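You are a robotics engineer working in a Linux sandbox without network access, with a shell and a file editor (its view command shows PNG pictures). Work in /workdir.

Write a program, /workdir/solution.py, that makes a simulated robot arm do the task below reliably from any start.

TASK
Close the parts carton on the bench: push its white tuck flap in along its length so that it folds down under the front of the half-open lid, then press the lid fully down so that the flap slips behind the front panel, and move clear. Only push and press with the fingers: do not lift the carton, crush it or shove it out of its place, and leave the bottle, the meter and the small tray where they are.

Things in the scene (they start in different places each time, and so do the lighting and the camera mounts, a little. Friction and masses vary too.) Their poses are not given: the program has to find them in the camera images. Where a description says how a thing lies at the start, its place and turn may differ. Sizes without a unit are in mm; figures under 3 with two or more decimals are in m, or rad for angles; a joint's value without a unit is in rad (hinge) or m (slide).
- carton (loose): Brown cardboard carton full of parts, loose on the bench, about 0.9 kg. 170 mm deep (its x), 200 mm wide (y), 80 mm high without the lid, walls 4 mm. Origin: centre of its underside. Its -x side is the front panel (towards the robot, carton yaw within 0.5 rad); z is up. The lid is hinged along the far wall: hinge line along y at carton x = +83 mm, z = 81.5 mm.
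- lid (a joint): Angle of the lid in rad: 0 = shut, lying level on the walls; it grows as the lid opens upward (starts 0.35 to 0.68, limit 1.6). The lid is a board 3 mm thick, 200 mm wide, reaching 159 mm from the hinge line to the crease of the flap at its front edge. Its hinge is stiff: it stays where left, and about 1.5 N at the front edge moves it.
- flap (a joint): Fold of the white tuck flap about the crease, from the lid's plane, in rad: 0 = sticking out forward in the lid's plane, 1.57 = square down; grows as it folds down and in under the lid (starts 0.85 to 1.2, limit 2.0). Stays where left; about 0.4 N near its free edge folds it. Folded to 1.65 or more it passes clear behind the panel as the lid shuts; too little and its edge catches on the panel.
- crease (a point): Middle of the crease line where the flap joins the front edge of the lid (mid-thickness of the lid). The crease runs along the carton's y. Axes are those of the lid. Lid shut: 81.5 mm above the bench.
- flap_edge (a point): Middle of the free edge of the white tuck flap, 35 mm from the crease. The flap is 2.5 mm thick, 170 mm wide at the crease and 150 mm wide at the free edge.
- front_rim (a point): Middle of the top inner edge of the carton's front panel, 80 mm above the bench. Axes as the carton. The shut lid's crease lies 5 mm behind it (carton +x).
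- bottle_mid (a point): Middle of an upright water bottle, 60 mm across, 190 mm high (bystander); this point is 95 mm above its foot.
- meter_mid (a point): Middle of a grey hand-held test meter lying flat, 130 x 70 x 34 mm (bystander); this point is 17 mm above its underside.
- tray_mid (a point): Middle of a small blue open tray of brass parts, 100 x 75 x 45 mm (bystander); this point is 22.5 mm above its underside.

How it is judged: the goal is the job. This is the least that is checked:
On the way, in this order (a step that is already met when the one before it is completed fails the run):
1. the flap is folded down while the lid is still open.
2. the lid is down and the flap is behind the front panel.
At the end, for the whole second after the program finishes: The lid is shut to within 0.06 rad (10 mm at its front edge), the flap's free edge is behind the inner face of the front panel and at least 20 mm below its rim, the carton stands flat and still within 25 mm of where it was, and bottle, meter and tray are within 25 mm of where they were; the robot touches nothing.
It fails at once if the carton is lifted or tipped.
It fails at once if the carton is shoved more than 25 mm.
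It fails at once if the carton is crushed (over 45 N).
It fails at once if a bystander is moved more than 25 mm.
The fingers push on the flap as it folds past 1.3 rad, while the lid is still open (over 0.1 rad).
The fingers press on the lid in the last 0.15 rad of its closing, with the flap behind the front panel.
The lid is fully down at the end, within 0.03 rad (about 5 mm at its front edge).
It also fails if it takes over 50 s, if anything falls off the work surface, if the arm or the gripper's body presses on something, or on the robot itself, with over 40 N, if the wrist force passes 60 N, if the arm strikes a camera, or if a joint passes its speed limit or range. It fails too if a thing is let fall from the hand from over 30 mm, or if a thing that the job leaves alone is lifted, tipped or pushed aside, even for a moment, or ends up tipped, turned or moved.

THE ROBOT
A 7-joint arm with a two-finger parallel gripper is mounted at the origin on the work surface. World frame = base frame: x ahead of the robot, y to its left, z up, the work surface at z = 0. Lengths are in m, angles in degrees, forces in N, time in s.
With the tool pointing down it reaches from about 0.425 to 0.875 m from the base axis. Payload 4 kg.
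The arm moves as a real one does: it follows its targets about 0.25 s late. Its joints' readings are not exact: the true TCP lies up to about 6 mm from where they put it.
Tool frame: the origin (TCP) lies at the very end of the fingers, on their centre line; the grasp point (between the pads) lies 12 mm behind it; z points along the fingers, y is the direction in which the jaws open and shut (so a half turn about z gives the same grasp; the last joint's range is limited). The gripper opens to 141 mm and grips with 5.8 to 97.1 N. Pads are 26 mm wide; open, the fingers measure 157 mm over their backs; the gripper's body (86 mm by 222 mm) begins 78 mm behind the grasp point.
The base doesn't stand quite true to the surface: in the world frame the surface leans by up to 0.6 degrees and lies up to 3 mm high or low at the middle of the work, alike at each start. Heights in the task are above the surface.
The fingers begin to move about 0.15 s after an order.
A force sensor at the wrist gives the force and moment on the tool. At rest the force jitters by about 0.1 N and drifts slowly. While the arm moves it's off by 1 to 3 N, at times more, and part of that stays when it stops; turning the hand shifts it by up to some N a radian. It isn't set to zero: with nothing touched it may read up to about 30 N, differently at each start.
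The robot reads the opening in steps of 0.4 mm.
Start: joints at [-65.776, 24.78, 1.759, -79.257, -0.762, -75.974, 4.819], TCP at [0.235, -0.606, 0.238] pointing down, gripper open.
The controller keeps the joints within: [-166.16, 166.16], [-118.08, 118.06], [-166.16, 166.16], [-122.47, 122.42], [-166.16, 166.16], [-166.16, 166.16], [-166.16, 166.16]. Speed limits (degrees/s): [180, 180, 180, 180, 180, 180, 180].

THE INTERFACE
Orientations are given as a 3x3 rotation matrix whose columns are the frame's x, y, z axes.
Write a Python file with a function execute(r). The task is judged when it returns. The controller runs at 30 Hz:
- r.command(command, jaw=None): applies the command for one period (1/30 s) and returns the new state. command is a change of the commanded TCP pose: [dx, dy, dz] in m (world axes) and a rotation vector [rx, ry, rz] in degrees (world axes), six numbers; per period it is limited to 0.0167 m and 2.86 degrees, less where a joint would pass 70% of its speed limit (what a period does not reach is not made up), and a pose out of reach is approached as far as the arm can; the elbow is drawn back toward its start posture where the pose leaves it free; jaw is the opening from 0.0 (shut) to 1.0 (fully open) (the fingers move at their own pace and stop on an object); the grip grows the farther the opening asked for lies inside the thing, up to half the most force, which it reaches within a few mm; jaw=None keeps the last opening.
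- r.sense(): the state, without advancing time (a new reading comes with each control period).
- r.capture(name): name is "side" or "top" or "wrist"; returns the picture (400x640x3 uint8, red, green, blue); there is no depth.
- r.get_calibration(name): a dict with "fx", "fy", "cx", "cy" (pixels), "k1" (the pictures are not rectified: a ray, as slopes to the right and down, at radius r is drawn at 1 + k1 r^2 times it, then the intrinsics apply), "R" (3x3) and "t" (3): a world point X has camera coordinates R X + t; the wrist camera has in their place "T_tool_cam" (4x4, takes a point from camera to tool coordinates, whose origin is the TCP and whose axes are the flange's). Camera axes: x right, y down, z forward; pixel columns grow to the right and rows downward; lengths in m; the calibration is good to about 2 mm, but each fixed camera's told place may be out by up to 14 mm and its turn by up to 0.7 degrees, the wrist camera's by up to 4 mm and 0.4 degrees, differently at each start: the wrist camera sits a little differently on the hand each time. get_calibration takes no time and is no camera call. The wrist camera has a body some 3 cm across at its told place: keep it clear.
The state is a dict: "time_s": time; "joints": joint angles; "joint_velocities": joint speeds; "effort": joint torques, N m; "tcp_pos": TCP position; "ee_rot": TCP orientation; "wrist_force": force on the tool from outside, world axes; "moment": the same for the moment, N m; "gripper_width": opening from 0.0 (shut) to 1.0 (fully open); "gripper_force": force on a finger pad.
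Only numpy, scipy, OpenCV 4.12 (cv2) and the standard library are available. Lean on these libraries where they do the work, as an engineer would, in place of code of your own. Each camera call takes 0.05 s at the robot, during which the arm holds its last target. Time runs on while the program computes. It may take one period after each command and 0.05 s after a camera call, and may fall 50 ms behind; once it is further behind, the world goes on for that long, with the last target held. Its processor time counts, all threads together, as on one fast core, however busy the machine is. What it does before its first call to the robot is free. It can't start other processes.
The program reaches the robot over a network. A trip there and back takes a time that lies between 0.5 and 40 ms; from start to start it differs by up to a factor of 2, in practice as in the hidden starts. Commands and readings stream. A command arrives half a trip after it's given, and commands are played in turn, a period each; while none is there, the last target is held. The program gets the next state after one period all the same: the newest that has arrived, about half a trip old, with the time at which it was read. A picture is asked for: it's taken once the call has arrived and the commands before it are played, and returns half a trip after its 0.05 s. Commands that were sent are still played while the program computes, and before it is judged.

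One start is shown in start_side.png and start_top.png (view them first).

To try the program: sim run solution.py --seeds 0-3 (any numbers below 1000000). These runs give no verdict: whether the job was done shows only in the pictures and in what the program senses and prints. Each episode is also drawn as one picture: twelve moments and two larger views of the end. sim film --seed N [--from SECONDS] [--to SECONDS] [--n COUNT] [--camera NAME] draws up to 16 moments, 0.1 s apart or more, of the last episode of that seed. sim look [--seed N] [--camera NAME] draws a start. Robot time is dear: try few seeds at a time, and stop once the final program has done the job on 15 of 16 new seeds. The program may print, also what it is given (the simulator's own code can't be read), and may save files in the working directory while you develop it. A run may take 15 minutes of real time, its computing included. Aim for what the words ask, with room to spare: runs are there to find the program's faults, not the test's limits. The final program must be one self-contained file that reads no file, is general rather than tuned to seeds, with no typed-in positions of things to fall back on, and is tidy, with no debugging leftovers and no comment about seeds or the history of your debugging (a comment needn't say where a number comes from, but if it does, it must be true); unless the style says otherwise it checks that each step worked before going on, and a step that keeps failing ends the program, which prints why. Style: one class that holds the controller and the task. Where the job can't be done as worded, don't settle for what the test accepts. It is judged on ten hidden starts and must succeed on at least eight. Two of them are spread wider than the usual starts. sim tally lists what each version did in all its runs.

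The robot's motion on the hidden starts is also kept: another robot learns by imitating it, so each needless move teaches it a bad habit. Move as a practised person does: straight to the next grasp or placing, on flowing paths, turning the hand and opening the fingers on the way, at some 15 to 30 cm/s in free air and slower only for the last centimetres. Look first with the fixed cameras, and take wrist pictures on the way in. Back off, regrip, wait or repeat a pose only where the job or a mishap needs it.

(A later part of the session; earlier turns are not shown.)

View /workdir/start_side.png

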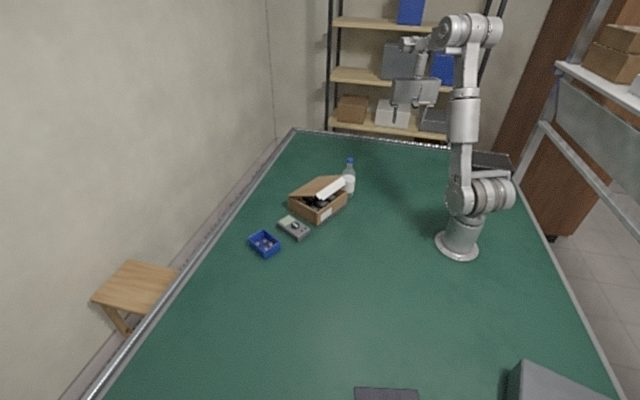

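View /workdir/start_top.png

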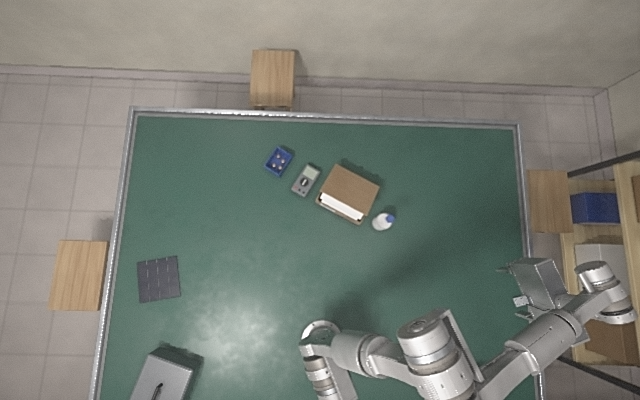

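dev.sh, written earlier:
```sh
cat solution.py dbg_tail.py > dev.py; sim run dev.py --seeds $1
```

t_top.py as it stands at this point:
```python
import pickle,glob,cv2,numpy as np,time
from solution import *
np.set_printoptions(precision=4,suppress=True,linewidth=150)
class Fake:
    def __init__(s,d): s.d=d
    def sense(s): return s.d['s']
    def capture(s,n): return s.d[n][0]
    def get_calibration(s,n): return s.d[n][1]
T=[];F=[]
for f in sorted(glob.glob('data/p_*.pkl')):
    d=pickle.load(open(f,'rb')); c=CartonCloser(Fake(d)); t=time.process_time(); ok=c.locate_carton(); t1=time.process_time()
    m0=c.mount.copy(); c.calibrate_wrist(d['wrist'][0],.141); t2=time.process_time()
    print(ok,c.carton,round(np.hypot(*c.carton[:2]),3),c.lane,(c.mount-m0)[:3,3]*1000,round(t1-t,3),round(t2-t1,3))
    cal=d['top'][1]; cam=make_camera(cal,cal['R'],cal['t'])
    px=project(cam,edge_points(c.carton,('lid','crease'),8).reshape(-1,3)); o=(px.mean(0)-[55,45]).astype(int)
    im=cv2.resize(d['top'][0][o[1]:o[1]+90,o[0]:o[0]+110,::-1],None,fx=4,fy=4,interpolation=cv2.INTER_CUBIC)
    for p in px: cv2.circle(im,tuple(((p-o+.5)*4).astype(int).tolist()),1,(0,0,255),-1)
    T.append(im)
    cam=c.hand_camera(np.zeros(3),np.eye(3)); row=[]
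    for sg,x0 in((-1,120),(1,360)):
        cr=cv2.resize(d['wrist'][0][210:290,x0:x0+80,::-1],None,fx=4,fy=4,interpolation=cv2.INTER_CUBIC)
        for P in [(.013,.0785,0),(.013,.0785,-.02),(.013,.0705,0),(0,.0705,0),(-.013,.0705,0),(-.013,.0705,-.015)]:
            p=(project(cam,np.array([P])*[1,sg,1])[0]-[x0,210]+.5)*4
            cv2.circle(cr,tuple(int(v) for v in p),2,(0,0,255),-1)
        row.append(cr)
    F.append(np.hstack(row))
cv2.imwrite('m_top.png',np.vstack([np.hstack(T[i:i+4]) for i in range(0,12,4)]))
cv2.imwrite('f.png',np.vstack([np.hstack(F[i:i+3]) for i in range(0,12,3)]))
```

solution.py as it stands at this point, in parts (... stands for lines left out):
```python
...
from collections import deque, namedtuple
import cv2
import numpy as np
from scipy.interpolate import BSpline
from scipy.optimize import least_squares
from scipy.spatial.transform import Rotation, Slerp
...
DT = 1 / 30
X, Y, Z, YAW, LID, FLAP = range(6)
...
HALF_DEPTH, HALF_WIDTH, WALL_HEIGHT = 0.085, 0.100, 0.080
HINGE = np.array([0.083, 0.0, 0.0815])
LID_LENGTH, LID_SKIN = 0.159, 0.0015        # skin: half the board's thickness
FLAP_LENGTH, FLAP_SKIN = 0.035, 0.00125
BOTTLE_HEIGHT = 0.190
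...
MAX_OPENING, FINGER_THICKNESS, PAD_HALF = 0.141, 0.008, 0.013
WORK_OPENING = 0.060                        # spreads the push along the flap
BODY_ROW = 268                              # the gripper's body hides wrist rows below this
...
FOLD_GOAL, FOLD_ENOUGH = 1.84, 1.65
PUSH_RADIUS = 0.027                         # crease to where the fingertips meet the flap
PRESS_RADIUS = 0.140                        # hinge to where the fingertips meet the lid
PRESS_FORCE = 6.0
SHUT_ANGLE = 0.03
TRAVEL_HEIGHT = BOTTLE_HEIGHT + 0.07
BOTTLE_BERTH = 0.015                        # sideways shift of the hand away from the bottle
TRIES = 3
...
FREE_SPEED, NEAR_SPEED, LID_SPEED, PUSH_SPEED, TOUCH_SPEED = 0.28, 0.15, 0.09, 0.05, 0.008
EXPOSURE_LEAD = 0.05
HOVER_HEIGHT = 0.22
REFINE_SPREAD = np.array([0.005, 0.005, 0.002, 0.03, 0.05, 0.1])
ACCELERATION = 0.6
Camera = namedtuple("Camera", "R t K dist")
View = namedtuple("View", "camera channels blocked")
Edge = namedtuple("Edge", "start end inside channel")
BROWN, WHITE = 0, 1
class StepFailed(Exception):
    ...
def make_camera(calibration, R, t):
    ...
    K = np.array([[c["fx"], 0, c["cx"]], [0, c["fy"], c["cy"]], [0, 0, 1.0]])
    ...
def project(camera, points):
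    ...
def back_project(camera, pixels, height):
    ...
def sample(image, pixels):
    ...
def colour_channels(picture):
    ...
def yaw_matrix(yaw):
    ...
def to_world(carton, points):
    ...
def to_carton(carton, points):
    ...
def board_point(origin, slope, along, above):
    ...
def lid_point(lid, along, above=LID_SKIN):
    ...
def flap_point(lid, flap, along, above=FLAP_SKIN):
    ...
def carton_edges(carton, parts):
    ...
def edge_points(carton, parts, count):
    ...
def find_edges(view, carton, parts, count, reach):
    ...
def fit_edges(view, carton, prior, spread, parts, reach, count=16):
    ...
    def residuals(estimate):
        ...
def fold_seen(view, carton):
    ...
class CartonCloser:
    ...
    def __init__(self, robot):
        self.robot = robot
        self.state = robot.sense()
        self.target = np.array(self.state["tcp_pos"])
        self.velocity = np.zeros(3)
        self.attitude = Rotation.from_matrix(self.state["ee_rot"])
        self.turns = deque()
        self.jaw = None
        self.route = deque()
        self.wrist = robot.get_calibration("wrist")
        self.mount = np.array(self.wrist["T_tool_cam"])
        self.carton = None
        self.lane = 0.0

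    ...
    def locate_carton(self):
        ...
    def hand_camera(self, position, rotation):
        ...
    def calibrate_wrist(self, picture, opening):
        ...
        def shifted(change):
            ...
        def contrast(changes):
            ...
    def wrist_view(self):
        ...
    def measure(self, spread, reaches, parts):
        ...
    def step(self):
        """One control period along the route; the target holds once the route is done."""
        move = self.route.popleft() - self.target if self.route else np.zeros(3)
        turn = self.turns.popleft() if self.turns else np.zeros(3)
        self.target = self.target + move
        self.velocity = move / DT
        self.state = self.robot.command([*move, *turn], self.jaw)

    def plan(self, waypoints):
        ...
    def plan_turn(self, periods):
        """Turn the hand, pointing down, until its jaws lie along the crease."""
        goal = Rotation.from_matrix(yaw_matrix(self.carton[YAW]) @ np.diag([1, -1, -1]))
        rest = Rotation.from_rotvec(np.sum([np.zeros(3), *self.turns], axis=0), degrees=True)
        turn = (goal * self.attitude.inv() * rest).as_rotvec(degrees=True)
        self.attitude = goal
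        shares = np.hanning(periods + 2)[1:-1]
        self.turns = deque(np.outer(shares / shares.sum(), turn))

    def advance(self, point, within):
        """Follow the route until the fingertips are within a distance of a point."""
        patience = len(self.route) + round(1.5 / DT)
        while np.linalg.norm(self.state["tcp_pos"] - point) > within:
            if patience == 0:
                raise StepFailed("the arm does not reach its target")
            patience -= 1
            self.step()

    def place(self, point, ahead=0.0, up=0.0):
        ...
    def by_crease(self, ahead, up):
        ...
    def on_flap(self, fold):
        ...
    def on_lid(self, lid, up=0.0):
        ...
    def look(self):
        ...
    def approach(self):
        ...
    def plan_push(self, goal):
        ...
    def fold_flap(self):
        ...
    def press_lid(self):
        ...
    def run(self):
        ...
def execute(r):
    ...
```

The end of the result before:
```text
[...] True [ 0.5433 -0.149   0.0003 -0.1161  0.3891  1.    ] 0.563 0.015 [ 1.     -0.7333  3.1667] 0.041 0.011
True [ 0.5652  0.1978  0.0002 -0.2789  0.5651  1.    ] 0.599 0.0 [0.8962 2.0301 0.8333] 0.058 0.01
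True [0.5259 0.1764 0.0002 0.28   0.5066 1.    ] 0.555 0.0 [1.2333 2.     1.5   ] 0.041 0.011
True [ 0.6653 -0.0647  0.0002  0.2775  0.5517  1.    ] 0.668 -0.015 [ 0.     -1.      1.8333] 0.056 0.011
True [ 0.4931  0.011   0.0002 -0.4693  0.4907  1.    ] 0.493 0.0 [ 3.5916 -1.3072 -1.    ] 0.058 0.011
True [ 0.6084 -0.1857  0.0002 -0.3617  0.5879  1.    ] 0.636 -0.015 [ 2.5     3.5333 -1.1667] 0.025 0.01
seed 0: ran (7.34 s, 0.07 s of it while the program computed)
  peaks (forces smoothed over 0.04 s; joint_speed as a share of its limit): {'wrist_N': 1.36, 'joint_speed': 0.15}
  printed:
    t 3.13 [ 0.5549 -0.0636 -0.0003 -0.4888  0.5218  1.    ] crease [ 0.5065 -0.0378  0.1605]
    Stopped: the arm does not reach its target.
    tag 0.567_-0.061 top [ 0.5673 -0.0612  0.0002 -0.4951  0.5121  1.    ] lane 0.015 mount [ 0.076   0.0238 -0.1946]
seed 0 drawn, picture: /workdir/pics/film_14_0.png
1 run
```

```bash
cd /workdir; cat > show.py <<'E'
import sys,pickle,glob,cv2,numpy as np
from solution import *
np.set_printoptions(precision=4,suppress=True,linewidth=170)
rows=[]
for tag in sys.argv[1:]:
    d=pickle.load(open(f'data/r_{tag}.pkl','rb')); T=[]
    for i,pr,c,cam,a in d['ms']:
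        im=d['pics'][i][1][:,:,::-1].copy(); cam=Camera(*cam)
        for p in project(cam,edge_points(c,('lid','front'),10).reshape(-1,3)): cv2.circle(im,tuple(np.round(p).astype(int).tolist()),1,(0,0,255),-1)
        T.append(im[:300])
    while len(T)<3: T.append(np.zeros((300,640,3),np.uint8))
    rows.append(np.hstack(T[:3]))
cv2.imwrite('s.png',np.vstack(rows))
E
cat > lg.py <<'E'
import sys,pickle,numpy as np
np.set_printoptions(precision=4,suppress=True,linewidth=170)
d=pickle.load(open(f'data/r_{sys.argv[1]}.pkl','rb')); t0=float(sys.argv[2]); k=int(sys.argv[3]); L=d['log']
for i in range(1,len(L),k):
    p,s=L[i]; q=L[i-1][1]
    if s['time_s']>t0: print('%.2f'%s['time_s'],p,s['tcp_pos'],'v%.3f'%(np.linalg.norm(s['tcp_pos']-q['tcp_pos'])/max(1e-3,s['time_s']-q['time_s'])),s['ee_rot'][:,2].round(3),(s['wrist_force']-L[0][1]['wrist_force']).round(1),s['joints'].round(0))
E
python3 show.py 0.567_-0.061; python3 lg.py 0.567_-0.061 0 4
```

View /workdir/s.png

View /workdir/pics/film_14_0.png

```text
0.26 [ 0.2397 -0.6025  0.2385] [ 0.2386 -0.6043  0.2383] v0.004 [ 0.001  0.002 -1.   ] [-0.1  0.2 -0. ] [-66.  25.   2. -79.  -1. -76.   5.]
0.39 [ 0.2454 -0.5947  0.2391] [ 0.2386 -0.6044  0.2388] v0.010 [ 0.001  0.001 -1.   ] [-0.2 -0.2  0.1] [-66.  25.   2. -79.  -1. -76.   5.]
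0.53 [ 0.2578 -0.5775  0.2406] [ 0.2399 -0.6037  0.2407] v0.020 [ 0.003 -0.005 -1.   ] [ 0.1 -0.3 -0.2] [-65.  24.   2. -79.  -1. -76.   5.]
0.66 [ 0.2762 -0.5514  0.2427] [ 0.2416 -0.5945  0.241 ] v0.109 [-0.    -0.004 -1.   ] [-1.3 -0.4  0. ] [-65.  24.   2. -81.  -1. -76.   6.]
0.79 [ 0.2972 -0.5206  0.2451] [ 0.257  -0.5747  0.2421] v0.237 [ 0.001 -0.002 -1.   ] [ 0.7  0.2 -0.8] [-63.  22.   2. -82.  -1. -75.   7.]
0.93 [ 0.3178 -0.4895  0.2475] [ 0.2775 -0.5479  0.244 ] v0.261 [ 0.001 -0.001 -1.   ] [ 0.  -0.4 -0.8] [-60.  21.   2. -85.  -1. -75.   9.]
1.06 [ 0.3377 -0.458   0.2497] [ 0.2988 -0.5182  0.2465] v0.282 [ 0.001 -0.001 -1.   ] [-0.1  0.5 -0.1] [-58.  19.   3. -87.  -1. -74.  10.]
1.19 [ 0.357  -0.4261  0.2518] [ 0.3212 -0.4861  0.2489] v0.301 [ 0.002 -0.001 -1.   ] [ 1.6  0.9 -0.2] [-55.  17.   4. -89.  -1. -74.  11.]
1.32 [ 0.3755 -0.3938  0.2537] [ 0.3404 -0.4549  0.2511] v0.280 [ 0.002 -0.001 -1.   ] [-0.5  0.2 -0.3] [-52.  15.   4. -91.  -1. -74.  12.]
1.46 [ 0.393  -0.3608  0.2555] [ 0.3594 -0.4228  0.2532] v0.280 [ 0.002 -0.001 -1.   ] [ 0.2 -0.1 -0.6] [-49.  13.   5. -93.  -1. -73.  12.]
1.59 [ 0.4093 -0.3273  0.2571] [ 0.3775 -0.3902  0.2552] v0.279 [ 0.002 -0.002 -1.   ] [-0.1  0.8  0.4] [-46.  12.   7. -95.  -1. -73.  12.]
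1.73 [ 0.4241 -0.2931  0.2584] [ 0.3946 -0.357   0.257 ] v0.280 [ 0.003 -0.002 -1.   ] [ 0.5  0.7 -0.4] [-44.  10.   8. -96.  -1. -73.  12.]
1.86 [ 0.4371 -0.2581  0.2594] [ 0.4104 -0.3232  0.2585] v0.280 [ 0.003 -0.002 -1.   ] [ 0.8 -0.7 -0.3] [-41.   9.   9. -98.  -1. -73.  12.]
1.99 [ 0.4474 -0.2222  0.2599] [ 0.4247 -0.2888  0.2598] v0.279 [ 0.003 -0.002 -1.   ] [0.3 0.4 0.1] [-38.   8.  10. -99.  -1. -73.  12.]
2.12 [ 0.4548 -0.1856  0.2598] [ 0.4368 -0.2538  0.2607] v0.277 [ 0.003 -0.003 -1.   ] [-0.5  0.2  0.1] [ -34.    7.   11. -100.   -1.  -73.   13.]
2.26 [ 0.4619 -0.1494  0.2582] [ 0.4463 -0.2182  0.2613] v0.276 [ 0.003 -0.004 -1.   ] [0.4 0.4 0.6] [ -31.    6.   12. -101.   -1.  -73.   15.]
2.39 [ 0.4687 -0.1143  0.2549] [ 0.4542 -0.1821  0.2608] v0.278 [ 0.003 -0.005 -1.   ] [-0.4 -0.3 -0.4] [ -28.    5.   13. -102.   -1.  -73.   17.]
2.52 [ 0.4751 -0.0813  0.2496] [ 0.4614 -0.1463  0.2589] v0.272 [ 0.003 -0.005 -1.   ] [-0.9 -0.1  0.1] [ -25.    4.   14. -103.   -1.  -72.   20.]
2.66 [ 0.4809 -0.0514  0.2422] [ 0.4679 -0.1117  0.2553] v0.262 [ 0.004 -0.005 -1.   ] [0.  0.3 0.1] [ -21.    4.   15. -104.   -1.  -72.   23.]
2.79 [ 0.4858 -0.0261  0.2329] [ 0.4739 -0.0789  0.2502] v0.245 [ 0.005 -0.004 -1.   ] [ 0.2  0.5 -0.7] [ -18.    4.   16. -105.   -1.  -71.   27.]
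2.92 [ 0.489  -0.0096  0.2245] [ 0.4791 -0.0494  0.2443] v0.216 [ 0.008 -0.003 -1.   ] [ 0.8  0.4 -0. ] [ -15.    4.   16. -105.   -1.  -70.   30.]
3.13 [ 0.4902 -0.0031  0.2203] [ 0.4843 -0.0184  0.2326] v0.104 [ 0.008 -0.002 -1.   ] [-0.2  0.5 -0.1] [ -12.    5.   17. -106.   -2.  -69.   34.]
3.27 [ 0.4887 -0.0022  0.2128] [ 0.486  -0.0086  0.2263] v0.071 [ 0.005 -0.002 -1.   ] [0.2 0.8 0.2] [ -10.    5.   17. -106.   -2.  -68.   35.]
3.40 [ 0.484  -0.0036  0.1957] [ 0.4862 -0.0054  0.2198] v0.059 [ 0.003 -0.002 -1.   ] [-0.2  0.1  0.7] [  -9.    6.   16. -107.   -2.  -67.   36.]
3.53 [ 0.4793 -0.0054  0.1771] [ 0.484  -0.005   0.2084] v0.105 [ 0.002 -0.002 -1.   ] [ 0.4  0.4 -0.2] [  -8.    6.   15. -108.   -2.  -66.   36.]
3.67 [ 0.4782 -0.0058  0.1636] [ 0.4799 -0.0062  0.1924] v0.129 [ 0.001 -0.002 -1.   ] [-0.4  0.  -0.2] [  -7.    7.   14. -110.   -2.  -64.   36.]
3.80 [ 0.4786 -0.006   0.1565] [ 0.4767 -0.0071  0.1768] v0.109 [-0.    -0.002 -1.   ] [-0.1 -0.2 -0.2] [  -6.    8.   13. -111.   -2.  -62.   36.]
3.93 [ 0.4801 -0.0068  0.1501] [ 0.4756 -0.0075  0.1654] v0.074 [ 0.    -0.002 -1.   ] [-0.6  0.4 -0.7] [  -6.    8.   12. -112.   -2.  -60.   35.]
4.07 [ 0.4831 -0.0084  0.1443] [ 0.4761 -0.0079  0.1571] v0.057 [ 0.001 -0.002 -1.   ] [-0.3  0.2  0.4] [  -5.    9.   11. -112.   -2.  -59.   35.]
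4.20 [ 0.4871 -0.0105  0.1395] [ 0.4778 -0.0088  0.1503] v0.052 [ 0.001 -0.002 -1.   ] [-0.   0.   0.2] [  -4.   10.   10. -113.   -2.  -58.   35.]
4.33 [ 0.4921 -0.0132  0.1361] [ 0.48   -0.0104  0.1441] v0.052 [-0.    -0.002 -1.   ] [-0.1  0.4  0.4] [  -4.   10.    9. -113.   -2.  -57.   35.]
4.47 [ 0.495  -0.0147  0.1346] [ 0.4818 -0.0128  0.1385] v0.044 [-0.005 -0.002 -1.   ] [-0.5  0.7 -0.4] [  -3.   11.    9. -112.   -2.  -57.   35.]
4.60 [ 0.495  -0.0147  0.1346] [ 0.4856 -0.0151  0.1359] v0.033 [-0.006 -0.003 -1.   ] [-0.8  0.4  0.1] [  -3.   12.    8. -112.   -2.  -57.   34.]
4.73 [ 0.495  -0.0147  0.1346] [ 0.489  -0.0166  0.1351] v0.021 [-0.003 -0.004 -1.   ] [-0.3  0.   0. ] [  -3.   12.    7. -112.   -2.  -57.   34.]
4.87 [ 0.495  -0.0147  0.1346] [ 0.4905 -0.0168  0.1349] v0.008 [-0.001 -0.003 -1.   ] [-0.6 -0.  -0. ] [  -2.   12.    7. -111.   -2.  -56.   34.]
5.00 [ 0.495  -0.0147  0.1346] [ 0.4911 -0.0166  0.1349] v0.003 [-0.    -0.003 -1.   ] [-0.6  0.1 -0.1] [  -2.   12.    6. -111.   -2.  -56.   34.]
5.13 [ 0.495  -0.0147  0.1346] [ 0.4914 -0.0165  0.1349] v0.001 [ 0.    -0.002 -1.   ] [-0.8 -0.1 -0.1] [  -1.   13.    6. -111.   -2.  -56.   34.]
5.27 [ 0.495  -0.0147  0.1346] [ 0.4915 -0.0165  0.1349] v0.001 [ 0.    -0.002 -1.   ] [-0.6 -0.1 -0. ] [  -1.   13.    5. -111.   -2.  -56.   33.]
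5.40 [ 0.495  -0.0147  0.1346] [ 0.4915 -0.0164  0.1348] v0.000 [ 0.001 -0.002 -1.   ] [-0.7  0.1 -0.1] [  -0.   13.    5. -111.   -1.  -56.   33.]
5.53 [ 0.495  -0.0147  0.1346] [ 0.4916 -0.0164  0.1348] v0.000 [ 0.001 -0.002 -1.   ] [-0.6 -0.1 -0.1] [   0.   13.    4. -111.   -1.  -56.   33.]
5.67 [ 0.495  -0.0147  0.1346] [ 0.4916 -0.0164  0.1348] v0.000 [ 0.001 -0.002 -1.   ] [-0.7 -0.   0.1] [   0.   13.    4. -111.   -1.  -56.   33.]
5.80 [ 0.495  -0.0147  0.1346] [ 0.4916 -0.0164  0.1348] v0.000 [ 0.001 -0.002 -1.   ] [-0.7  0.  -0.1] [   1.   13.    3. -111.   -1.  -56.   33.]
5.93 [ 0.495  -0.0147  0.1346] [ 0.4916 -0.0164  0.1348] v0.001 [ 0.001 -0.002 -1.   ] [-0.6  0.1 -0.1] [   1.   13.    3. -111.   -1.  -56.   33.]
```

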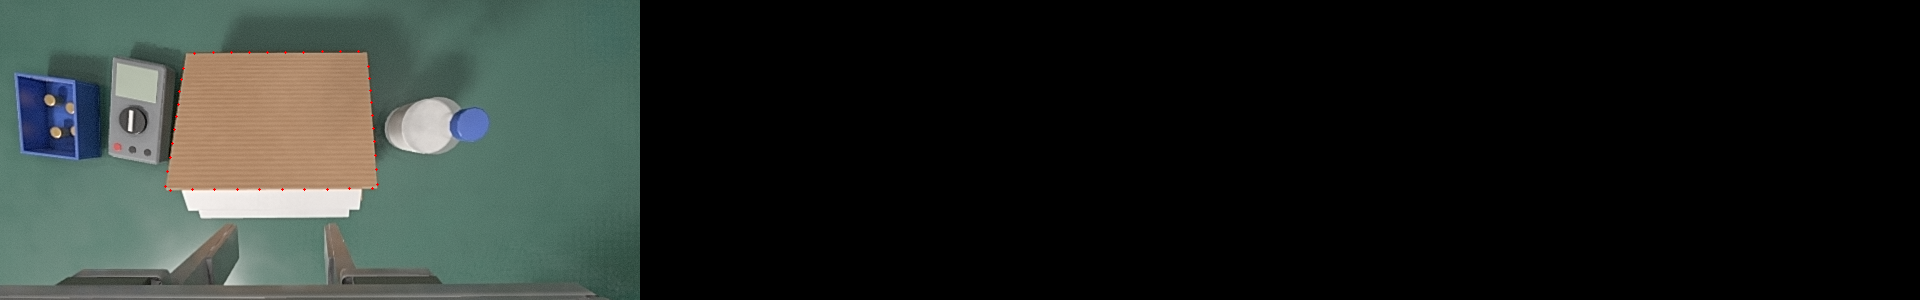

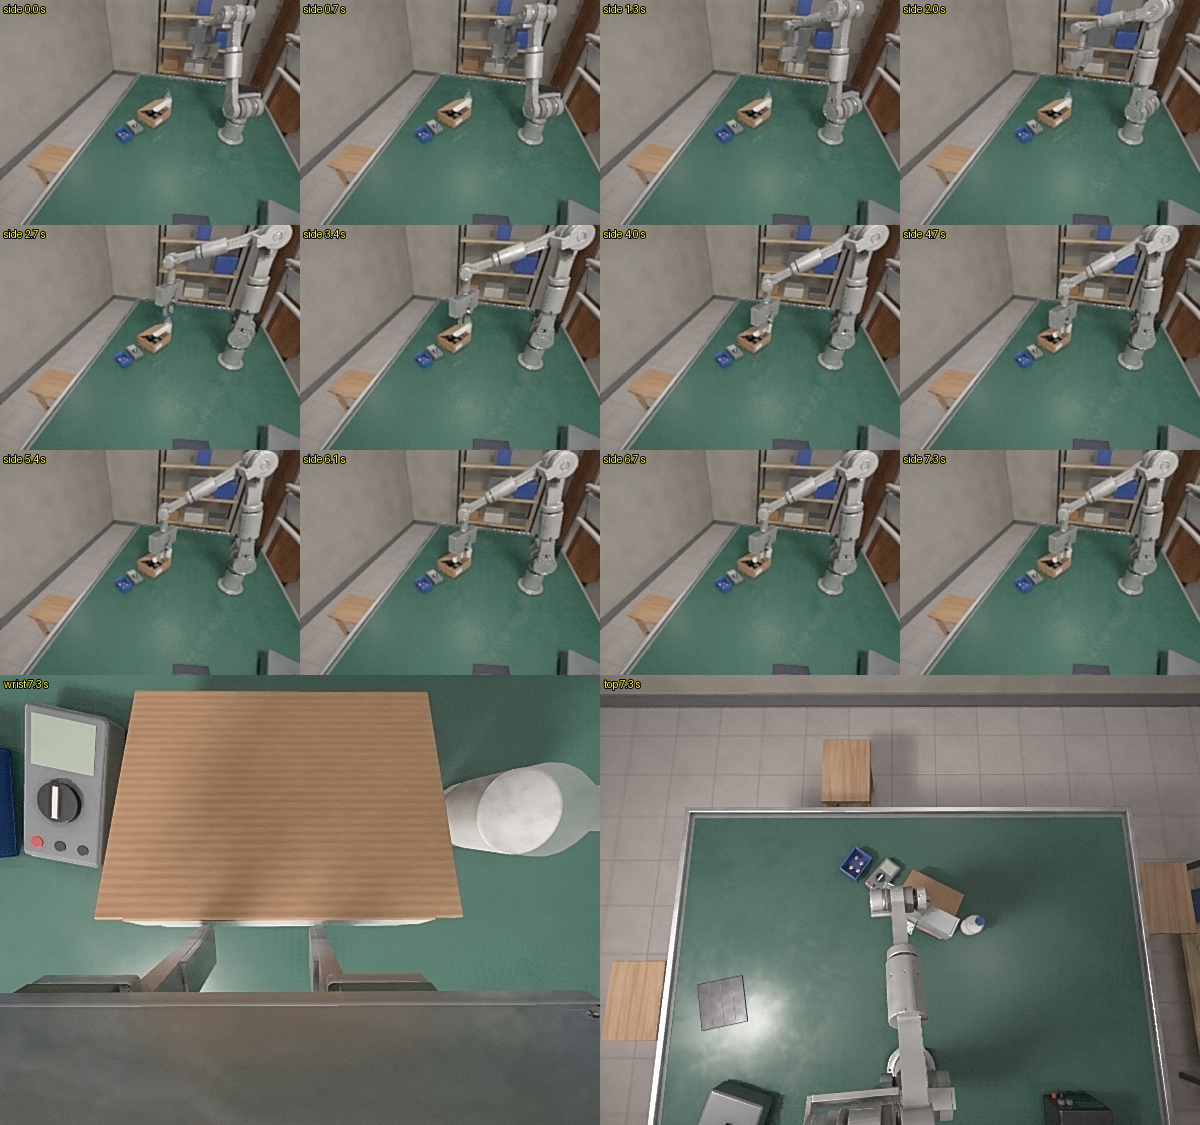

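```bash
cd /workdir; python3 - <<'E'
import pickle,numpy as np
np.set_printoptions(precision=1,suppress=True,linewidth=170)
for L in (pickle.load(open('data/kin.pkl','rb')),pickle.load(open('data/r_0.567_-0.061.pkl','rb'))['log']):
    m=L[0][0].copy(); 
    for i,(p,s) in enumerate(L):
        m+= .22*(L[max(0,i-5)][0]-m)
        if i%8==0: print(i,(s['tcp_pos']-p)*1e3,(s['tcp_pos']-m)*1e3,s['joints'][[0,2]])
E
```

```text
0 [-0. -0. -0.] [-0. -0. -0.] [-65.6   2. ]
8 [ 0.5  0.1 23.6] [0.5 0.1 0. ] [-65.6   2. ]
16 [-1.7 -3.  46.1] [-1.7 -3.  -0.6] [-65.6   1.6]
24 [-3.7 -2.5 47.7] [-3.7 -2.5 -2.2] [-65.5   1.3]
32 [-3.7 -1.9 10. ] [-3.7 -1.9  0.1] [-65.3   1.1]
40 [-3.5 -1.9  1.8] [-3.5 -1.9  0.5] [-65.2   1. ]
48 [-3.4 -1.7  0.5] [-3.4 -1.7  0.3] [-65.2   0.9]
56 [ 12.1 -41.1  -3.4] [-4.8  1.7 -3.4] [-65.    0.7]
64 [ 16.7 -52.   -2.4] [-5.1  3.2 -2.4] [-63.9  -0.5]
72 [ 17.1 -53.4  -1.6] [-5.3  3.5 -1.6] [-62.3  -1.8]
80 [  2.  -15.9  -1.2] [-5.2  2.6 -1.2] [-60.7  -3. ]
88 [-2.7 -3.4 -0.3] [-3.7 -0.9 -0.3] [-60.1  -3.5]
96 [-3.4 -1.9  0.1] [-3.5 -1.6  0.1] [-59.9  -3.7]
104 [  0.9 -12.4   0.1] [-3.4 -1.5  0.1] [-59.7  -3.9]
112 [  3.  -17.9   0.3] [-3.9 -0.4  0.3] [-59.1  -4.4]
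120 [  3.2 -18.2   0.3] [-4.   0.2  0.3] [-58.2  -5. ]
128 [  3.2 -18.2   0.3] [-4.1  0.3  0.3] [-56.9  -6. ]
136 [  3.  -18.3   0.4] [-4.3  0.3  0.4] [-53.7  -9. ]
144 [  3.2 -18.1   0.3] [-4.1  0.5  0.3] [-44.8 -17.8]
152 [  3.9 -17.7   1.1] [-3.4  0.8  1.1] [-30.5 -31.9]
160 [  2.9 -14.5  -0.8] [-3.5  1.9 -0.8] [-13.2 -49.6]
168 [-2.3 -2.2 -0.6] [-3.4  0.6 -0.6] [ -1.8 -62.5]
176 [-3.1 -1.3  0.2] [-3.3 -0.9  0.2] [  0.2 -64.9]
184 [-3.6 -1.3  0.1] [-3.6 -1.3  0.1] [  0.4 -65.2]
192 [ -4.8   0.4 -20. ] [-4.8  0.4  0.5] [  1.8 -66.3]
200 [ -4.2  -0.1 -23.3] [-4.2 -0.1  1.6] [  7.4 -71. ]
208 [ -0.3  -9.4 -12.2] [-4.  -0.1  1.4] [ 14.4 -77.2]
216 [  3.9 -20.2  -0.7] [-3.4 -1.7  1.2] [ 22.1 -84.9]
224 [  4.4 -21.8   0.6] [-3.4 -2.2  0.9] [ 27.3 -91.6]
232 [-1.8 -5.7  0.8] [-3.3 -1.8  0.8] [ 28.7 -95.5]
240 [-2.7 -2.1  0.4] [-2.9 -1.6  0.4] [ 28.4 -96.2]
248 [ -3.4  -1.5 -13.6] [-3.5 -1.4  0.4] [ 27.9 -96.3]
256 [ -5.1  -0.7 -25.8] [-5.1 -0.7  1.9] [ 28.7 -98.8]
264 [ -3.5  -1.6 -26.7] [-3.5 -1.6  3. ] [  30.  -102.3]
272 [  2.5 -17.7  -4.7] [-3.8 -1.8  1.1] [  31.1 -105.7]
280 [  4.1 -20.3   0.6] [-3.5 -1.   1.4] [  32.8 -109.3]
288 [ -0.1 -10.2   0.3] [-4.2  0.3  0.4] [  34.4 -112.6]
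296 [-2.7 -2.4  0.2] [-3.2 -1.   0.3] [  34.6 -113.9]
304 [-3.1 -1.6  0.2] [-3.2 -1.4  0.2] [  34.2 -114. ]
312 [-16.2  29.6  -1. ] [-3.6 -2.3 -1. ] [  32.  -111.6]
320 [-19.   33.7  -1.8] [-3.7 -4.9 -1.8] [  23.3 -100.4]
328 [-18.9  35.1  -2.7] [-3.3 -4.5 -2.7] [  8.9 -84.3]
336 [-14.6  25.7  -0.9] [-2.6 -4.8 -0.9] [ -7.7 -69.1]
344 [-8.5  1.7 -2.5] [-6.6 -3.1 -2.5] [-16.9 -59.2]
352 [-6.3 -2.7 -1.1] [-6.  -3.3 -1.1] [-18.4 -52.8]
360 [-28.3 -11.9  -1. ] [-1.4 -1.4 -1. ] [-18.6 -47.3]
368 [-38.6 -17.5  -1.3] [-0.7 -2.5 -1.3] [-19.8 -42.5]
376 [-31.  -12.2  -2.3] [-0.8 -0.3 -2.3] [-21.4 -37.9]
384 [-7.7 -3.2 -0.4] [-3.  -1.3 -0.4] [-23.3 -34. ]
392 [-2.7 -2.5  1.4] [-2.  -2.3  1.4] [-25.4 -31.2]
400 [-3.3 -1.7  0.4] [-3.2 -1.7  0.4] [-27.6 -28.5]
408 [-3.4 -1.6  0.2] [-3.4 -1.6  0.2] [-29.4 -26.3]
0 [-0.5 -0.9 -0.1] [-0.5 -0.9 -0.1] [-65.6   2. ]
8 [-14.8 -21.5   0.3] [-0.5 -1.8  1.9] [-65.5   1.9]
16 [-40.2 -52.3  -2.8] [-3.4  0.4  1.5] [-63.4   1.8]
24 [-39.4 -60.   -3.2] [3.2 4.8 1.6] [-58.3   2.7]
32 [-35.3 -60.9  -2.7] [5.7 7.  1.8] [-52.6   4.2]
40 [-32.3 -62.6  -2. ] [5.  7.7 1.8] [-47.1   6.3]
48 [-27.5 -64.9  -1.1] [4.  8.3 1.7] [-41.3   8.6]
56 [-19.1 -67.8   0.6] [2.6 8.7 1.7] [-35.3  10.8]
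64 [-14.7 -68.3   5.1] [1.2 8.4 1.5] [-28.8  12.9]
72 [-13.1 -61.7  12.2] [0.5 8.  0.8] [-22.2  14.8]
80 [-10.4 -43.5  19.9] [-0.5  7.8  1.8] [-15.9  16.3]
88 [-3.7 -8.3 12. ] [-1.5  8.5 -0.3] [-10.6  16.6]
96 [ 4.5  0.1 30.2] [-3.5 -0.2 -2.6] [-8.5 15.2]
104 [-1.1 -1.  22.2] [-3.9 -1.9 -3.3] [-6.7 13.1]
112 [-6.4  0.2 13.3] [-3.2 -1.8 -1.7] [-5.1 11.3]
120 [-11.3   2.6   8.9] [-2.9 -1.9 -1.3] [-3.8  9.7]
128 [-10.3   0.1   1.7] [-5.7 -2.3 -1.6] [-3.1  8.2]
136 [-4.8 -2.   0.3] [-4.2 -2.4 -0.1] [-2.2  7. ]
144 [-3.7 -1.8  0.2] [-3.6 -1.8  0.2] [-1.3  5.9]
152 [-3.5 -1.7  0.2] [-3.5 -1.7  0.2] [-0.4  4.9]
160 [-3.4 -1.6  0.2] [-3.4 -1.6  0.2] [0.3 4. ]
168 [-3.4 -1.6  0.2] [-3.4 -1.6  0.2] [1.  3.2]
```

```bash
cd /workdir; python3 - <<'E'
s=open('solution.py').read()
s=s.replace('''self.target = np.array(self.state["tcp_pos"])''','''self.target = START_TCP.copy()''')
s=s.replace('''        self.attitude = Rotation.from_matrix(self.state["ee_rot"])
''','''        self.heading = np.arctan2(self.state["ee_rot"][1][0], self.state["ee_rot"][0][0])
''')
s=s.replace("# Hand.\n","# Robot.\nSTART_TCP = np.array([0.235, -0.606, 0.238])    # where the controller's target begins\n")
a=s.index("        goal = Rotation.from_matrix(yaw"); b=s.index("    def advance")
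s=s[:a]+'''        shares = np.hanning(periods + 2)[1:-1]
        self.turns = deque(shares / shares.sum() * (self.carton[YAW] - self.heading))

'''+s[b:]
s=s.replace('''self.turns.popleft() if self.turns else np.zeros(3)
''','''self.turns.popleft() if self.turns else 0.0
        self.heading += turn
''').replace("[*move, *turn]","[*move, 0, 0, np.degrees(turn)]")
open('solution.py','w').write(s)
E
cat > t_cap.py <<'E'
exec(open('t_top.py').read().split('T=[]')[0])
for f in sorted(glob.glob('data/p_*.pkl')):
    d=pickle.load(open(f,'rb')); c=CartonCloser(Fake(d)); c.locate_carton()
    cal=d['top'][1]; cam=make_camera(cal,cal['R'],cal['t'])
    hsv = cv2.cvtColor(cv2.blur(d['top'][0], (3, 3)), cv2.COLOR_RGB2HSV)
    blue = cv2.inRange(hsv, (100, 70, 30), (130, 255, 255))
    n,l,st,ce=cv2.connectedComponentsWithStats(blue); print(f)
    for i in range(1,n):
        p=to_carton(c.carton,back_project(cam,ce[i],.19))[0]
        if np.hypot(*p[:2])<.45: print('  ',st[i,2:],p,np.median(hsv[l==i],0))
E
python3 t_cap.py; sh dev.sh 0
```

```text
data/p_1799212712414.pkl
   [ 30  31 516] [-0.0139  0.2611  0.1898] [111. 110. 102.]
   [ 9  9 56] [ 0.0054 -0.1748  0.1898] [112.   89.5 140. ]
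data/p_1799212727052.pkl
   [ 8  8 52] [ 0.0159 -0.1918  0.1899] [110.   84.5 127. ]
   [ 24  29 432] [-0.0368  0.3086  0.1899] [111.  95.  93.]
data/p_1799212727066.pkl
   [ 28  29 446] [-0.0493  0.2684  0.1898] [112. 104.  99.]
   [ 8  9 52] [-0.0164 -0.1828  0.1898] [112.  98. 123.]
data/p_1799212727102.pkl
   [ 9  9 59] [-0.0152  0.1805  0.1898] [109.  99. 166.]
   [ 29  32 572] [-0.0565  0.2695  0.1898] [111. 114. 123.]
data/p_1799212727199.pkl
   [ 29  31 510] [-0.0542  0.2598  0.1899] [110. 110. 116.]
   [10  8 61] [0.0099 0.1786 0.1899] [109.  96. 141.]
data/p_1799212729801.pkl
   [ 26  28 543] [-0.0465  0.2466  0.1898] [111. 114. 105.]
   [ 6  9 45] [-0.0334 -0.1701  0.1898] [113.  86. 145.]
data/p_1799212729808.pkl
   [ 22  29 495] [-0.0658  0.3004  0.1897] [111.  98. 122.]
   [ 7  7 46] [ 0.0129 -0.1939  0.1897] [110.  90. 137.]
data/p_1799212729813.pkl
   [ 34  30 579] [-0.0523  0.2373  0.1898] [112. 114. 104.]
data/p_1799212729826.pkl
   [ 5  7 26] [-0.0333 -0.1843  0.1898] [113.  90. 133.]
   [ 28  31 587] [-0.0567  0.2569  0.1898] [112. 104.  92.]
data/p_1799212732053.pkl
   [ 9  8 56] [-0.0409 -0.1844  0.1898] [110.  92. 117.]
   [ 27  30 408] [-0.0772  0.2986  0.1898] [112.  93.  97.]
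data/p_1799212732084.pkl
   [ 32  31 646] [-0.019   0.2542  0.1898] [111. 113. 116.]
data/p_1799212732085.pkl
   [ 24  30 466] [-0.0408  0.2877  0.1898] [111.  95. 111.]
   [ 8  8 47] [0.0034 0.1692 0.1898] [110.  95. 142.]
seed 0: ran (10.64 s, 0.07 s of it while the program computed)
  peaks (forces smoothed over 0.04 s; joint_speed as a share of its limit): {'wrist_N': 11.48, 'joint_speed': 0.15}
  printed:
    t 3.13 [ 0.5551 -0.0637 -0.0002 -0.4893  0.5195  1.    ] crease [ 0.5065 -0.0378  0.1602]
    t 5.03 [ 0.5547 -0.0637 -0.0001 -0.494   0.5096  1.    ] crease [ 0.5055 -0.0372  0.159 ]
    fold [1.76 1.76]
    t 9.20 [ 0.5564 -0.0639 -0.0014 -0.4938 -0.0046  1.    ] crease [ 0.4894 -0.0279  0.0794]
    tag 0.567_-0.061 top [ 0.5673 -0.0612  0.0002 -0.4951  0.5121  1.    ] lane 0.015 mount [ 0.076   0.0238 -0.1946]
seed 0 drawn, picture: /workdir/pics/film_15_0.png
1 run
```

```bash
cd /workdir; python3 show.py 0.567_-0.061; python3 lg.py 0.567_-0.061 4.4 2 | cut -c1-120
```

View /workdir/s.png

View /workdir/pics/film_15_0.png

```text
4.47 [ 0.4951 -0.0147  0.1344] [ 0.4853 -0.0112  0.1384] v0.044 [-0.006 -0.    -1.   ] [-0.5  0.7 -0.4] [  -3.   11.    
4.53 [ 0.4951 -0.0147  0.1344] [ 0.4874 -0.0125  0.1369] v0.043 [-0.006 -0.001 -1.   ] [-0.2  0.4 -0.4] [  -3.   12.    
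4.60 [ 0.4951 -0.0147  0.1344] [ 0.4893 -0.0136  0.1359] v0.033 [-0.006 -0.001 -1.   ] [-0.2  0.5 -0.2] [  -3.   12.    
4.67 [ 0.4951 -0.0147  0.1344] [ 0.491  -0.0144  0.1353] v0.030 [-0.005 -0.001 -1.   ] [-0.5 -0.2 -0.5] [  -3.   12.    
4.73 [ 0.4951 -0.0147  0.1344] [ 0.4925 -0.0151  0.1351] v0.021 [-0.004 -0.002 -1.   ] [-0.3 -0.  -0. ] [  -3.   13.    
4.80 [ 0.4951 -0.0147  0.1344] [ 0.4934 -0.0153  0.135 ] v0.011 [-0.002 -0.002 -1.   ] [-0.6  0.  -0.3] [  -2.   13.    
4.87 [ 0.4951 -0.0147  0.1344] [ 0.4939 -0.0152  0.135 ] v0.008 [-0.002 -0.001 -1.   ] [-0.6 -0.1 -0. ] [  -2.   13.    
5.00 [ 0.4951 -0.0147  0.1344] [ 0.4946 -0.0151  0.1349] v0.004 [-0.001 -0.001 -1.   ] [-0.6  0.  -0.1] [  -2.   13.    
5.07 [ 0.4947 -0.0145  0.1348] [ 0.4947 -0.015   0.1349] v0.002 [-0.001 -0.001 -1.   ] [-0.7 -0.1 -0.2] [  -1.   13.    
5.13 [ 0.4933 -0.0137  0.1365] [ 0.4948 -0.0149  0.1349] v0.002 [-0. -0. -1.] [-0.8 -0.1 -0.2] [  -1.   13.    6. -111. 
5.20 [ 0.4903 -0.0121  0.1406] [ 0.4948 -0.0148  0.135 ] v0.004 [-0. -0. -1.] [-0.5 -0.1 -0.4] [  -1.   13.    6. -111. 
5.27 [ 0.4868 -0.0101  0.1474] [ 0.4948 -0.0144  0.1352] v0.008 [ 0.001 -0.    -1.   ] [-0.  -0.3  0. ] [  -1.   13.    
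5.33 [ 0.4852 -0.0092  0.1548] [ 0.4949 -0.0136  0.1357] v0.020 [ 0.002  0.001 -1.   ] [-0.1  0.1 -1.5] [  -1.   13.    
5.40 [ 0.486  -0.0096  0.1621] [ 0.4928 -0.0129  0.1389] v0.073 [ 0.002  0.    -1.   ] [-0.4  0.4 -1.1] [  -0.   12.    
5.47 [ 0.4888 -0.0112  0.1682] [ 0.4895 -0.0121  0.1438] v0.094 [-0.002  0.    -1.   ] [-0.6 -0.  -0.5] [  -0.   12.    
5.53 [ 0.4937 -0.0138  0.1727] [ 0.4869 -0.011   0.15  ] v0.104 [-0.005 -0.    -1.   ] [-1.9 -0.2  0.5] [   0.   11.    
5.60 [ 0.5012 -0.0178  0.1758] [ 0.4875 -0.0102  0.1565] v0.100 [-0.003  0.    -1.   ] [-0.7  0.8  0.2] [   1.   11.    
5.67 [ 0.5099 -0.0225  0.1769] [ 0.4897 -0.0113  0.1626] v0.097 [-0.001 -0.    -1.   ] [-0.3  0.4  0.7] [   1.   11.    
5.73 [ 0.5187 -0.0272  0.1767] [ 0.4935 -0.013   0.1683] v0.112 [ 0.001 -0.    -1.   ] [-0.5  0.1  0.4] [   1.   11.    
5.80 [ 0.527  -0.0317  0.175 ] [ 0.4997 -0.0155  0.1734] v0.127 [ 0.004  0.    -1.   ] [0.  0.4 0.9] [   0.   11.    4. 
5.87 [ 0.5328 -0.0349  0.1716] [ 0.5064 -0.0191  0.1759] v0.122 [ 0.005  0.    -1.   ] [-0.2 -0.2  0.7] [   0.   12.    
5.93 [ 0.5361 -0.0366  0.1671] [ 0.5137 -0.0232  0.1764] v0.126 [ 0.004 -0.    -1.   ] [0.5 0.3 0.9] [  -0.   13.    3. 
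6.00 [ 0.5375 -0.0374  0.1609] [ 0.5209 -0.0272  0.1754] v0.126 [ 0.004  0.    -1.   ] [0.5 0.4 0.9] [  -0.   13.    3. 
6.07 [ 0.538  -0.0377  0.1539] [ 0.5275 -0.0308  0.173 ] v0.111 [ 0.006  0.    -1.   ] [0.1 0.3 1.9] [  -1.   14.    3. 
6.13 [ 0.5374 -0.0374  0.1476] [ 0.5307 -0.034   0.1691] v0.091 [ 0.002 -0.    -1.   ] [-0.4 -0.1  0.4] [  -1.   15.    
6.20 [ 0.5354 -0.0362  0.1421] [ 0.5333 -0.0368  0.164 ] v0.095 [ 0.001 -0.    -1.   ] [ 0.2 -0.1  0.4] [  -1.   16.    
6.27 [ 0.5332 -0.0351  0.1366] [ 0.5355 -0.0391  0.1591] v0.084 [ 0.001  0.    -1.   ] [-0.9 -0.3 -0.3] [  -1.   16.    
6.33 [ 0.5312 -0.034   0.1311] [ 0.5377 -0.0403  0.1545] v0.076 [ 0.005 -0.    -1.   ] [ 0.4 -1.1  0.9] [  -1.   16.    
6.40 [ 0.5294 -0.033   0.1254] [ 0.5367 -0.039   0.1489] v0.091 [ 0.003 -0.    -1.   ] [-0.2 -0.2  1.3] [  -1.   17.    
6.47 [ 0.5279 -0.0322  0.1197] [ 0.5341 -0.0376  0.143 ] v0.101 [-0.  0. -1.] [-0.8 -0.3  1.3] [  -1.   17.    2. -104. 
6.53 [ 0.5265 -0.0315  0.1139] [ 0.532  -0.0362  0.1369] v0.097 [-0.002  0.    -1.   ] [-1.4 -0.7  1.5] [  -0.   17.    
6.60 [ 0.5254 -0.0309  0.108 ] [ 0.5305 -0.0349  0.131 ] v0.094 [-0.002 -0.    -1.   ] [-1.  -0.7  1.3] [  -0.   17.    
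6.67 [ 0.5245 -0.0304  0.1021] [ 0.529  -0.0337  0.1251] v0.092 [-0.001 -0.    -1.   ] [-0.3 -0.5  1.2] [   0.   18.    
6.73 [ 0.5238 -0.03    0.0966] [ 0.5277 -0.0327  0.1192] v0.092 [-0.001 -0.    -1.   ] [-0.9 -0.7  1.4] [   0.   18.    
6.80 [ 0.5234 -0.0298  0.0923] [ 0.5265 -0.0318  0.1133] v0.091 [-0.001 -0.    -1.   ] [-1.2 -0.7  1.1] [   1.   18.    
6.87 [ 0.5232 -0.0297  0.0896] [ 0.5255 -0.0311  0.1075] v0.088 [-0.001 -0.    -1.   ] [-0.8 -0.5  1.6] [   1.   18.    
6.93 [ 0.5231 -0.0296  0.088 ] [ 0.5246 -0.0306  0.1022] v0.078 [-0.001 -0.    -1.   ] [-0.8 -0.6  1.3] [   1.   19.    
7.00 [ 0.5231 -0.0296  0.087 ] [ 0.524  -0.0302  0.0977] v0.064 [-0.001 -0.    -1.   ] [-0.8 -0.6  0.9] [   1.   19.    
7.07 [ 0.523  -0.0296  0.0863] [ 0.5237 -0.0301  0.0943] v0.048 [-0. -0. -1.] [-0.8 -0.9  1. ] [   1.   19.    1. -108. 
7.13 [ 0.523  -0.0296  0.0857] [ 0.5235 -0.0299  0.0917] v0.036 [-0. -0. -1.] [-0.8 -0.7  1.2] [   1.   19.    1. -108. 
7.20 [ 0.523  -0.0296  0.0852] [ 0.5233 -0.0299  0.0899] v0.025 [-0. -0. -1.] [-0.6 -0.7  1. ] [   1.   20.    1. -109. 
7.27 [ 0.523  -0.0296  0.0847] [ 0.5233 -0.0298  0.0885] v0.018 [ 0. -0. -1.] [-0.6 -0.6  0.9] [   2.   20.    0. -109. 
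7.33 [ 0.523  -0.0296  0.0841] [ 0.5232 -0.0298  0.0875] v0.015 [ 0. -0. -1.] [-0.3 -1.   0.9] [   2.   20.    0. -109. 
7.40 [ 0.523  -0.0296  0.0836] [ 0.5232 -0.0297  0.0867] v0.012 [ 0. -0. -1.] [-0.3 -0.9  1.2] [   2.   20.    0. -109. 
7.47 [ 0.523  -0.0296  0.0831] [ 0.5232 -0.0297  0.0859] v0.011 [ 0. -0. -1.] [-0.3 -1.   1. ] [   2.   20.    0. -109. 
7.53 [ 0.523  -0.0296  0.0825] [ 0.5232 -0.0297  0.0853] v0.010 [ 0. -0. -1.] [-0.1 -0.8  1. ] [   2.   20.    0. -109. 
7.60 [ 0.523  -0.0296  0.082 ] [ 0.5231 -0.0297  0.0847] v0.009 [ 0. -0. -1.] [-0.1 -0.9  1. ] [   2.   20.   -0. -109. 
7.67 [ 0.523  -0.0296  0.0815] [ 0.5231 -0.0297  0.0841] v0.008 [ 0. -0. -1.] [-0.1 -0.8  0.8] [   2.   20.   -0. -109. 
7.73 [ 0.523  -0.0296  0.0809] [ 0.5231 -0.0297  0.0836] v0.009 [ 0. -0. -1.] [-0.  -0.6  1.1] [   2.   20.   -0. -109. 
7.80 [ 0.523  -0.0296  0.0804] [ 0.5231 -0.0296  0.083 ] v0.008 [ 0. -0. -1.] [ 0.1 -0.6  1. ] [   2.   20.   -0. -109. 
7.87 [ 0.523  -0.0296  0.0799] [ 0.5231 -0.0296  0.0825] v0.009 [ 0. -0. -1.] [ 0.  -0.8  1.2] [   2.   20.   -0. -109. 
7.93 [ 0.523  -0.0296  0.0793] [ 0.523  -0.0296  0.0819] v0.008 [ 0.  0. -1.] [-0.  -0.5  1.1] [   2.   20.   -0. -109. 
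8.00 [ 0.523  -0.0296  0.0788] [ 0.5231 -0.0296  0.0816] v0.003 [ 0. -0. -1.] [-0.9 -0.8  4.5] [   2.   20.   -1. -109. 
8.07 [ 0.523  -0.0296  0.0789] [ 0.5232 -0.0297  0.0814] v0.003 [ 0.001 -0.    -1.   ] [-1.6 -0.4  8. ] [   3.   20.   -
8.13 [ 0.523  -0.0296  0.0815] [ 0.5232 -0.0297  0.0813] v0.002 [ 0.001 -0.    -1.   ] [-2.2 -0.4 10.8] [   3.   20.   -
8.20 [ 0.523  -0.0296  0.0869] [ 0.5232 -0.0297  0.0812] v0.001 [ 0.001 -0.    -1.   ] [-2.  -0.4 11.5] [   3.   20.   -
8.27 [ 0.523  -0.0296  0.0949] [ 0.5232 -0.0297  0.0813] v0.001 [ 0.001 -0.    -1.   ] [-1.  -0.3 10.2] [   3.   20.   -
8.33 [ 0.523  -0.0296  0.1055] [ 0.5231 -0.0297  0.0814] v0.005 [ 0.001 -0.    -1.   ] [-0.2 -0.9  6.4] [   3.   20.   -
8.40 [ 0.523  -0.0296  0.1189] [ 0.522  -0.0293  0.0829] v0.046 [-0.002  0.    -1.   ] [ 0.  -0.1 -1.4] [   3.   20.   -
8.47 [ 0.523  -0.0296  0.1345] [ 0.5198 -0.0288  0.0886] v0.107 [-0.008  0.    -1.   ] [-0.9  0.  -1.3] [   3.   20.   -
8.53 [ 0.523  -0.0296  0.1485] [ 0.5197 -0.0287  0.098 ] v0.152 [-0.01  0.   -1.  ] [-0.5  0.6 -1.1] [   3.   19.   -1. 
8.60 [ 0.523  -0.0296  0.1598] [ 0.5212 -0.0285  0.1095] v0.179 [-0.006  0.    -1.   ] [ 0.  -0.4 -0.8] [   3.   19.   -
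8.67 [ 0.523  -0.0296  0.1685] [ 0.5229 -0.0281  0.122 ] v0.190 [-0.002  0.001 -1.   ] [ 1.1 -0.6 -1. ] [   3.   18.   -
8.73 [ 0.523  -0.0296  0.1745] [ 0.5233 -0.0275  0.1344] v0.183 [-0.001  0.001 -1.   ] [0.5 0.2 0.7] [   3.   17.   -1. 
8.80 [ 0.523  -0.0296  0.1778] [ 0.5235 -0.0267  0.1457] v0.165 [-0.001  0.001 -1.   ] [0.2 0.2 0.2] [   3.   16.   -1. 
8.87 [ 0.523  -0.0296  0.1785] [ 0.5236 -0.0255  0.1553] v0.138 [-0.     0.001 -1.   ] [-0.4  0.3 -0. ] [   4.   16.   -
8.93 [ 0.523  -0.0296  0.1785] [ 0.5235 -0.0257  0.163 ] v0.111 [-0.001  0.001 -1.   ] [-0.9 -0.1  0.8] [   4.   15.   -
9.00 [ 0.523  -0.0296  0.1785] [ 0.5233 -0.0262  0.1688] v0.078 [-0.001  0.001 -1.   ] [-0.3 -0.3  0.9] [   4.   15.   -
9.13 [ 0.523  -0.0296  0.1785] [ 0.523  -0.0271  0.1749] v0.041 [-0.001  0.001 -1.   ] [-0.1  0.1  0.4] [   4.   15.   -
9.20 [ 0.523  -0.0296  0.1785] [ 0.5229 -0.0276  0.1764] v0.021 [-0.001  0.001 -1.   ] [-0.1 -0.1  0. ] [   4.   15.   -
9.27 [ 0.523  -0.0296  0.1785] [ 0.5228 -0.0282  0.1773] v0.015 [-0.001  0.001 -1.   ] [0.1 0.1 0.2] [   4.   14.   -2.
```

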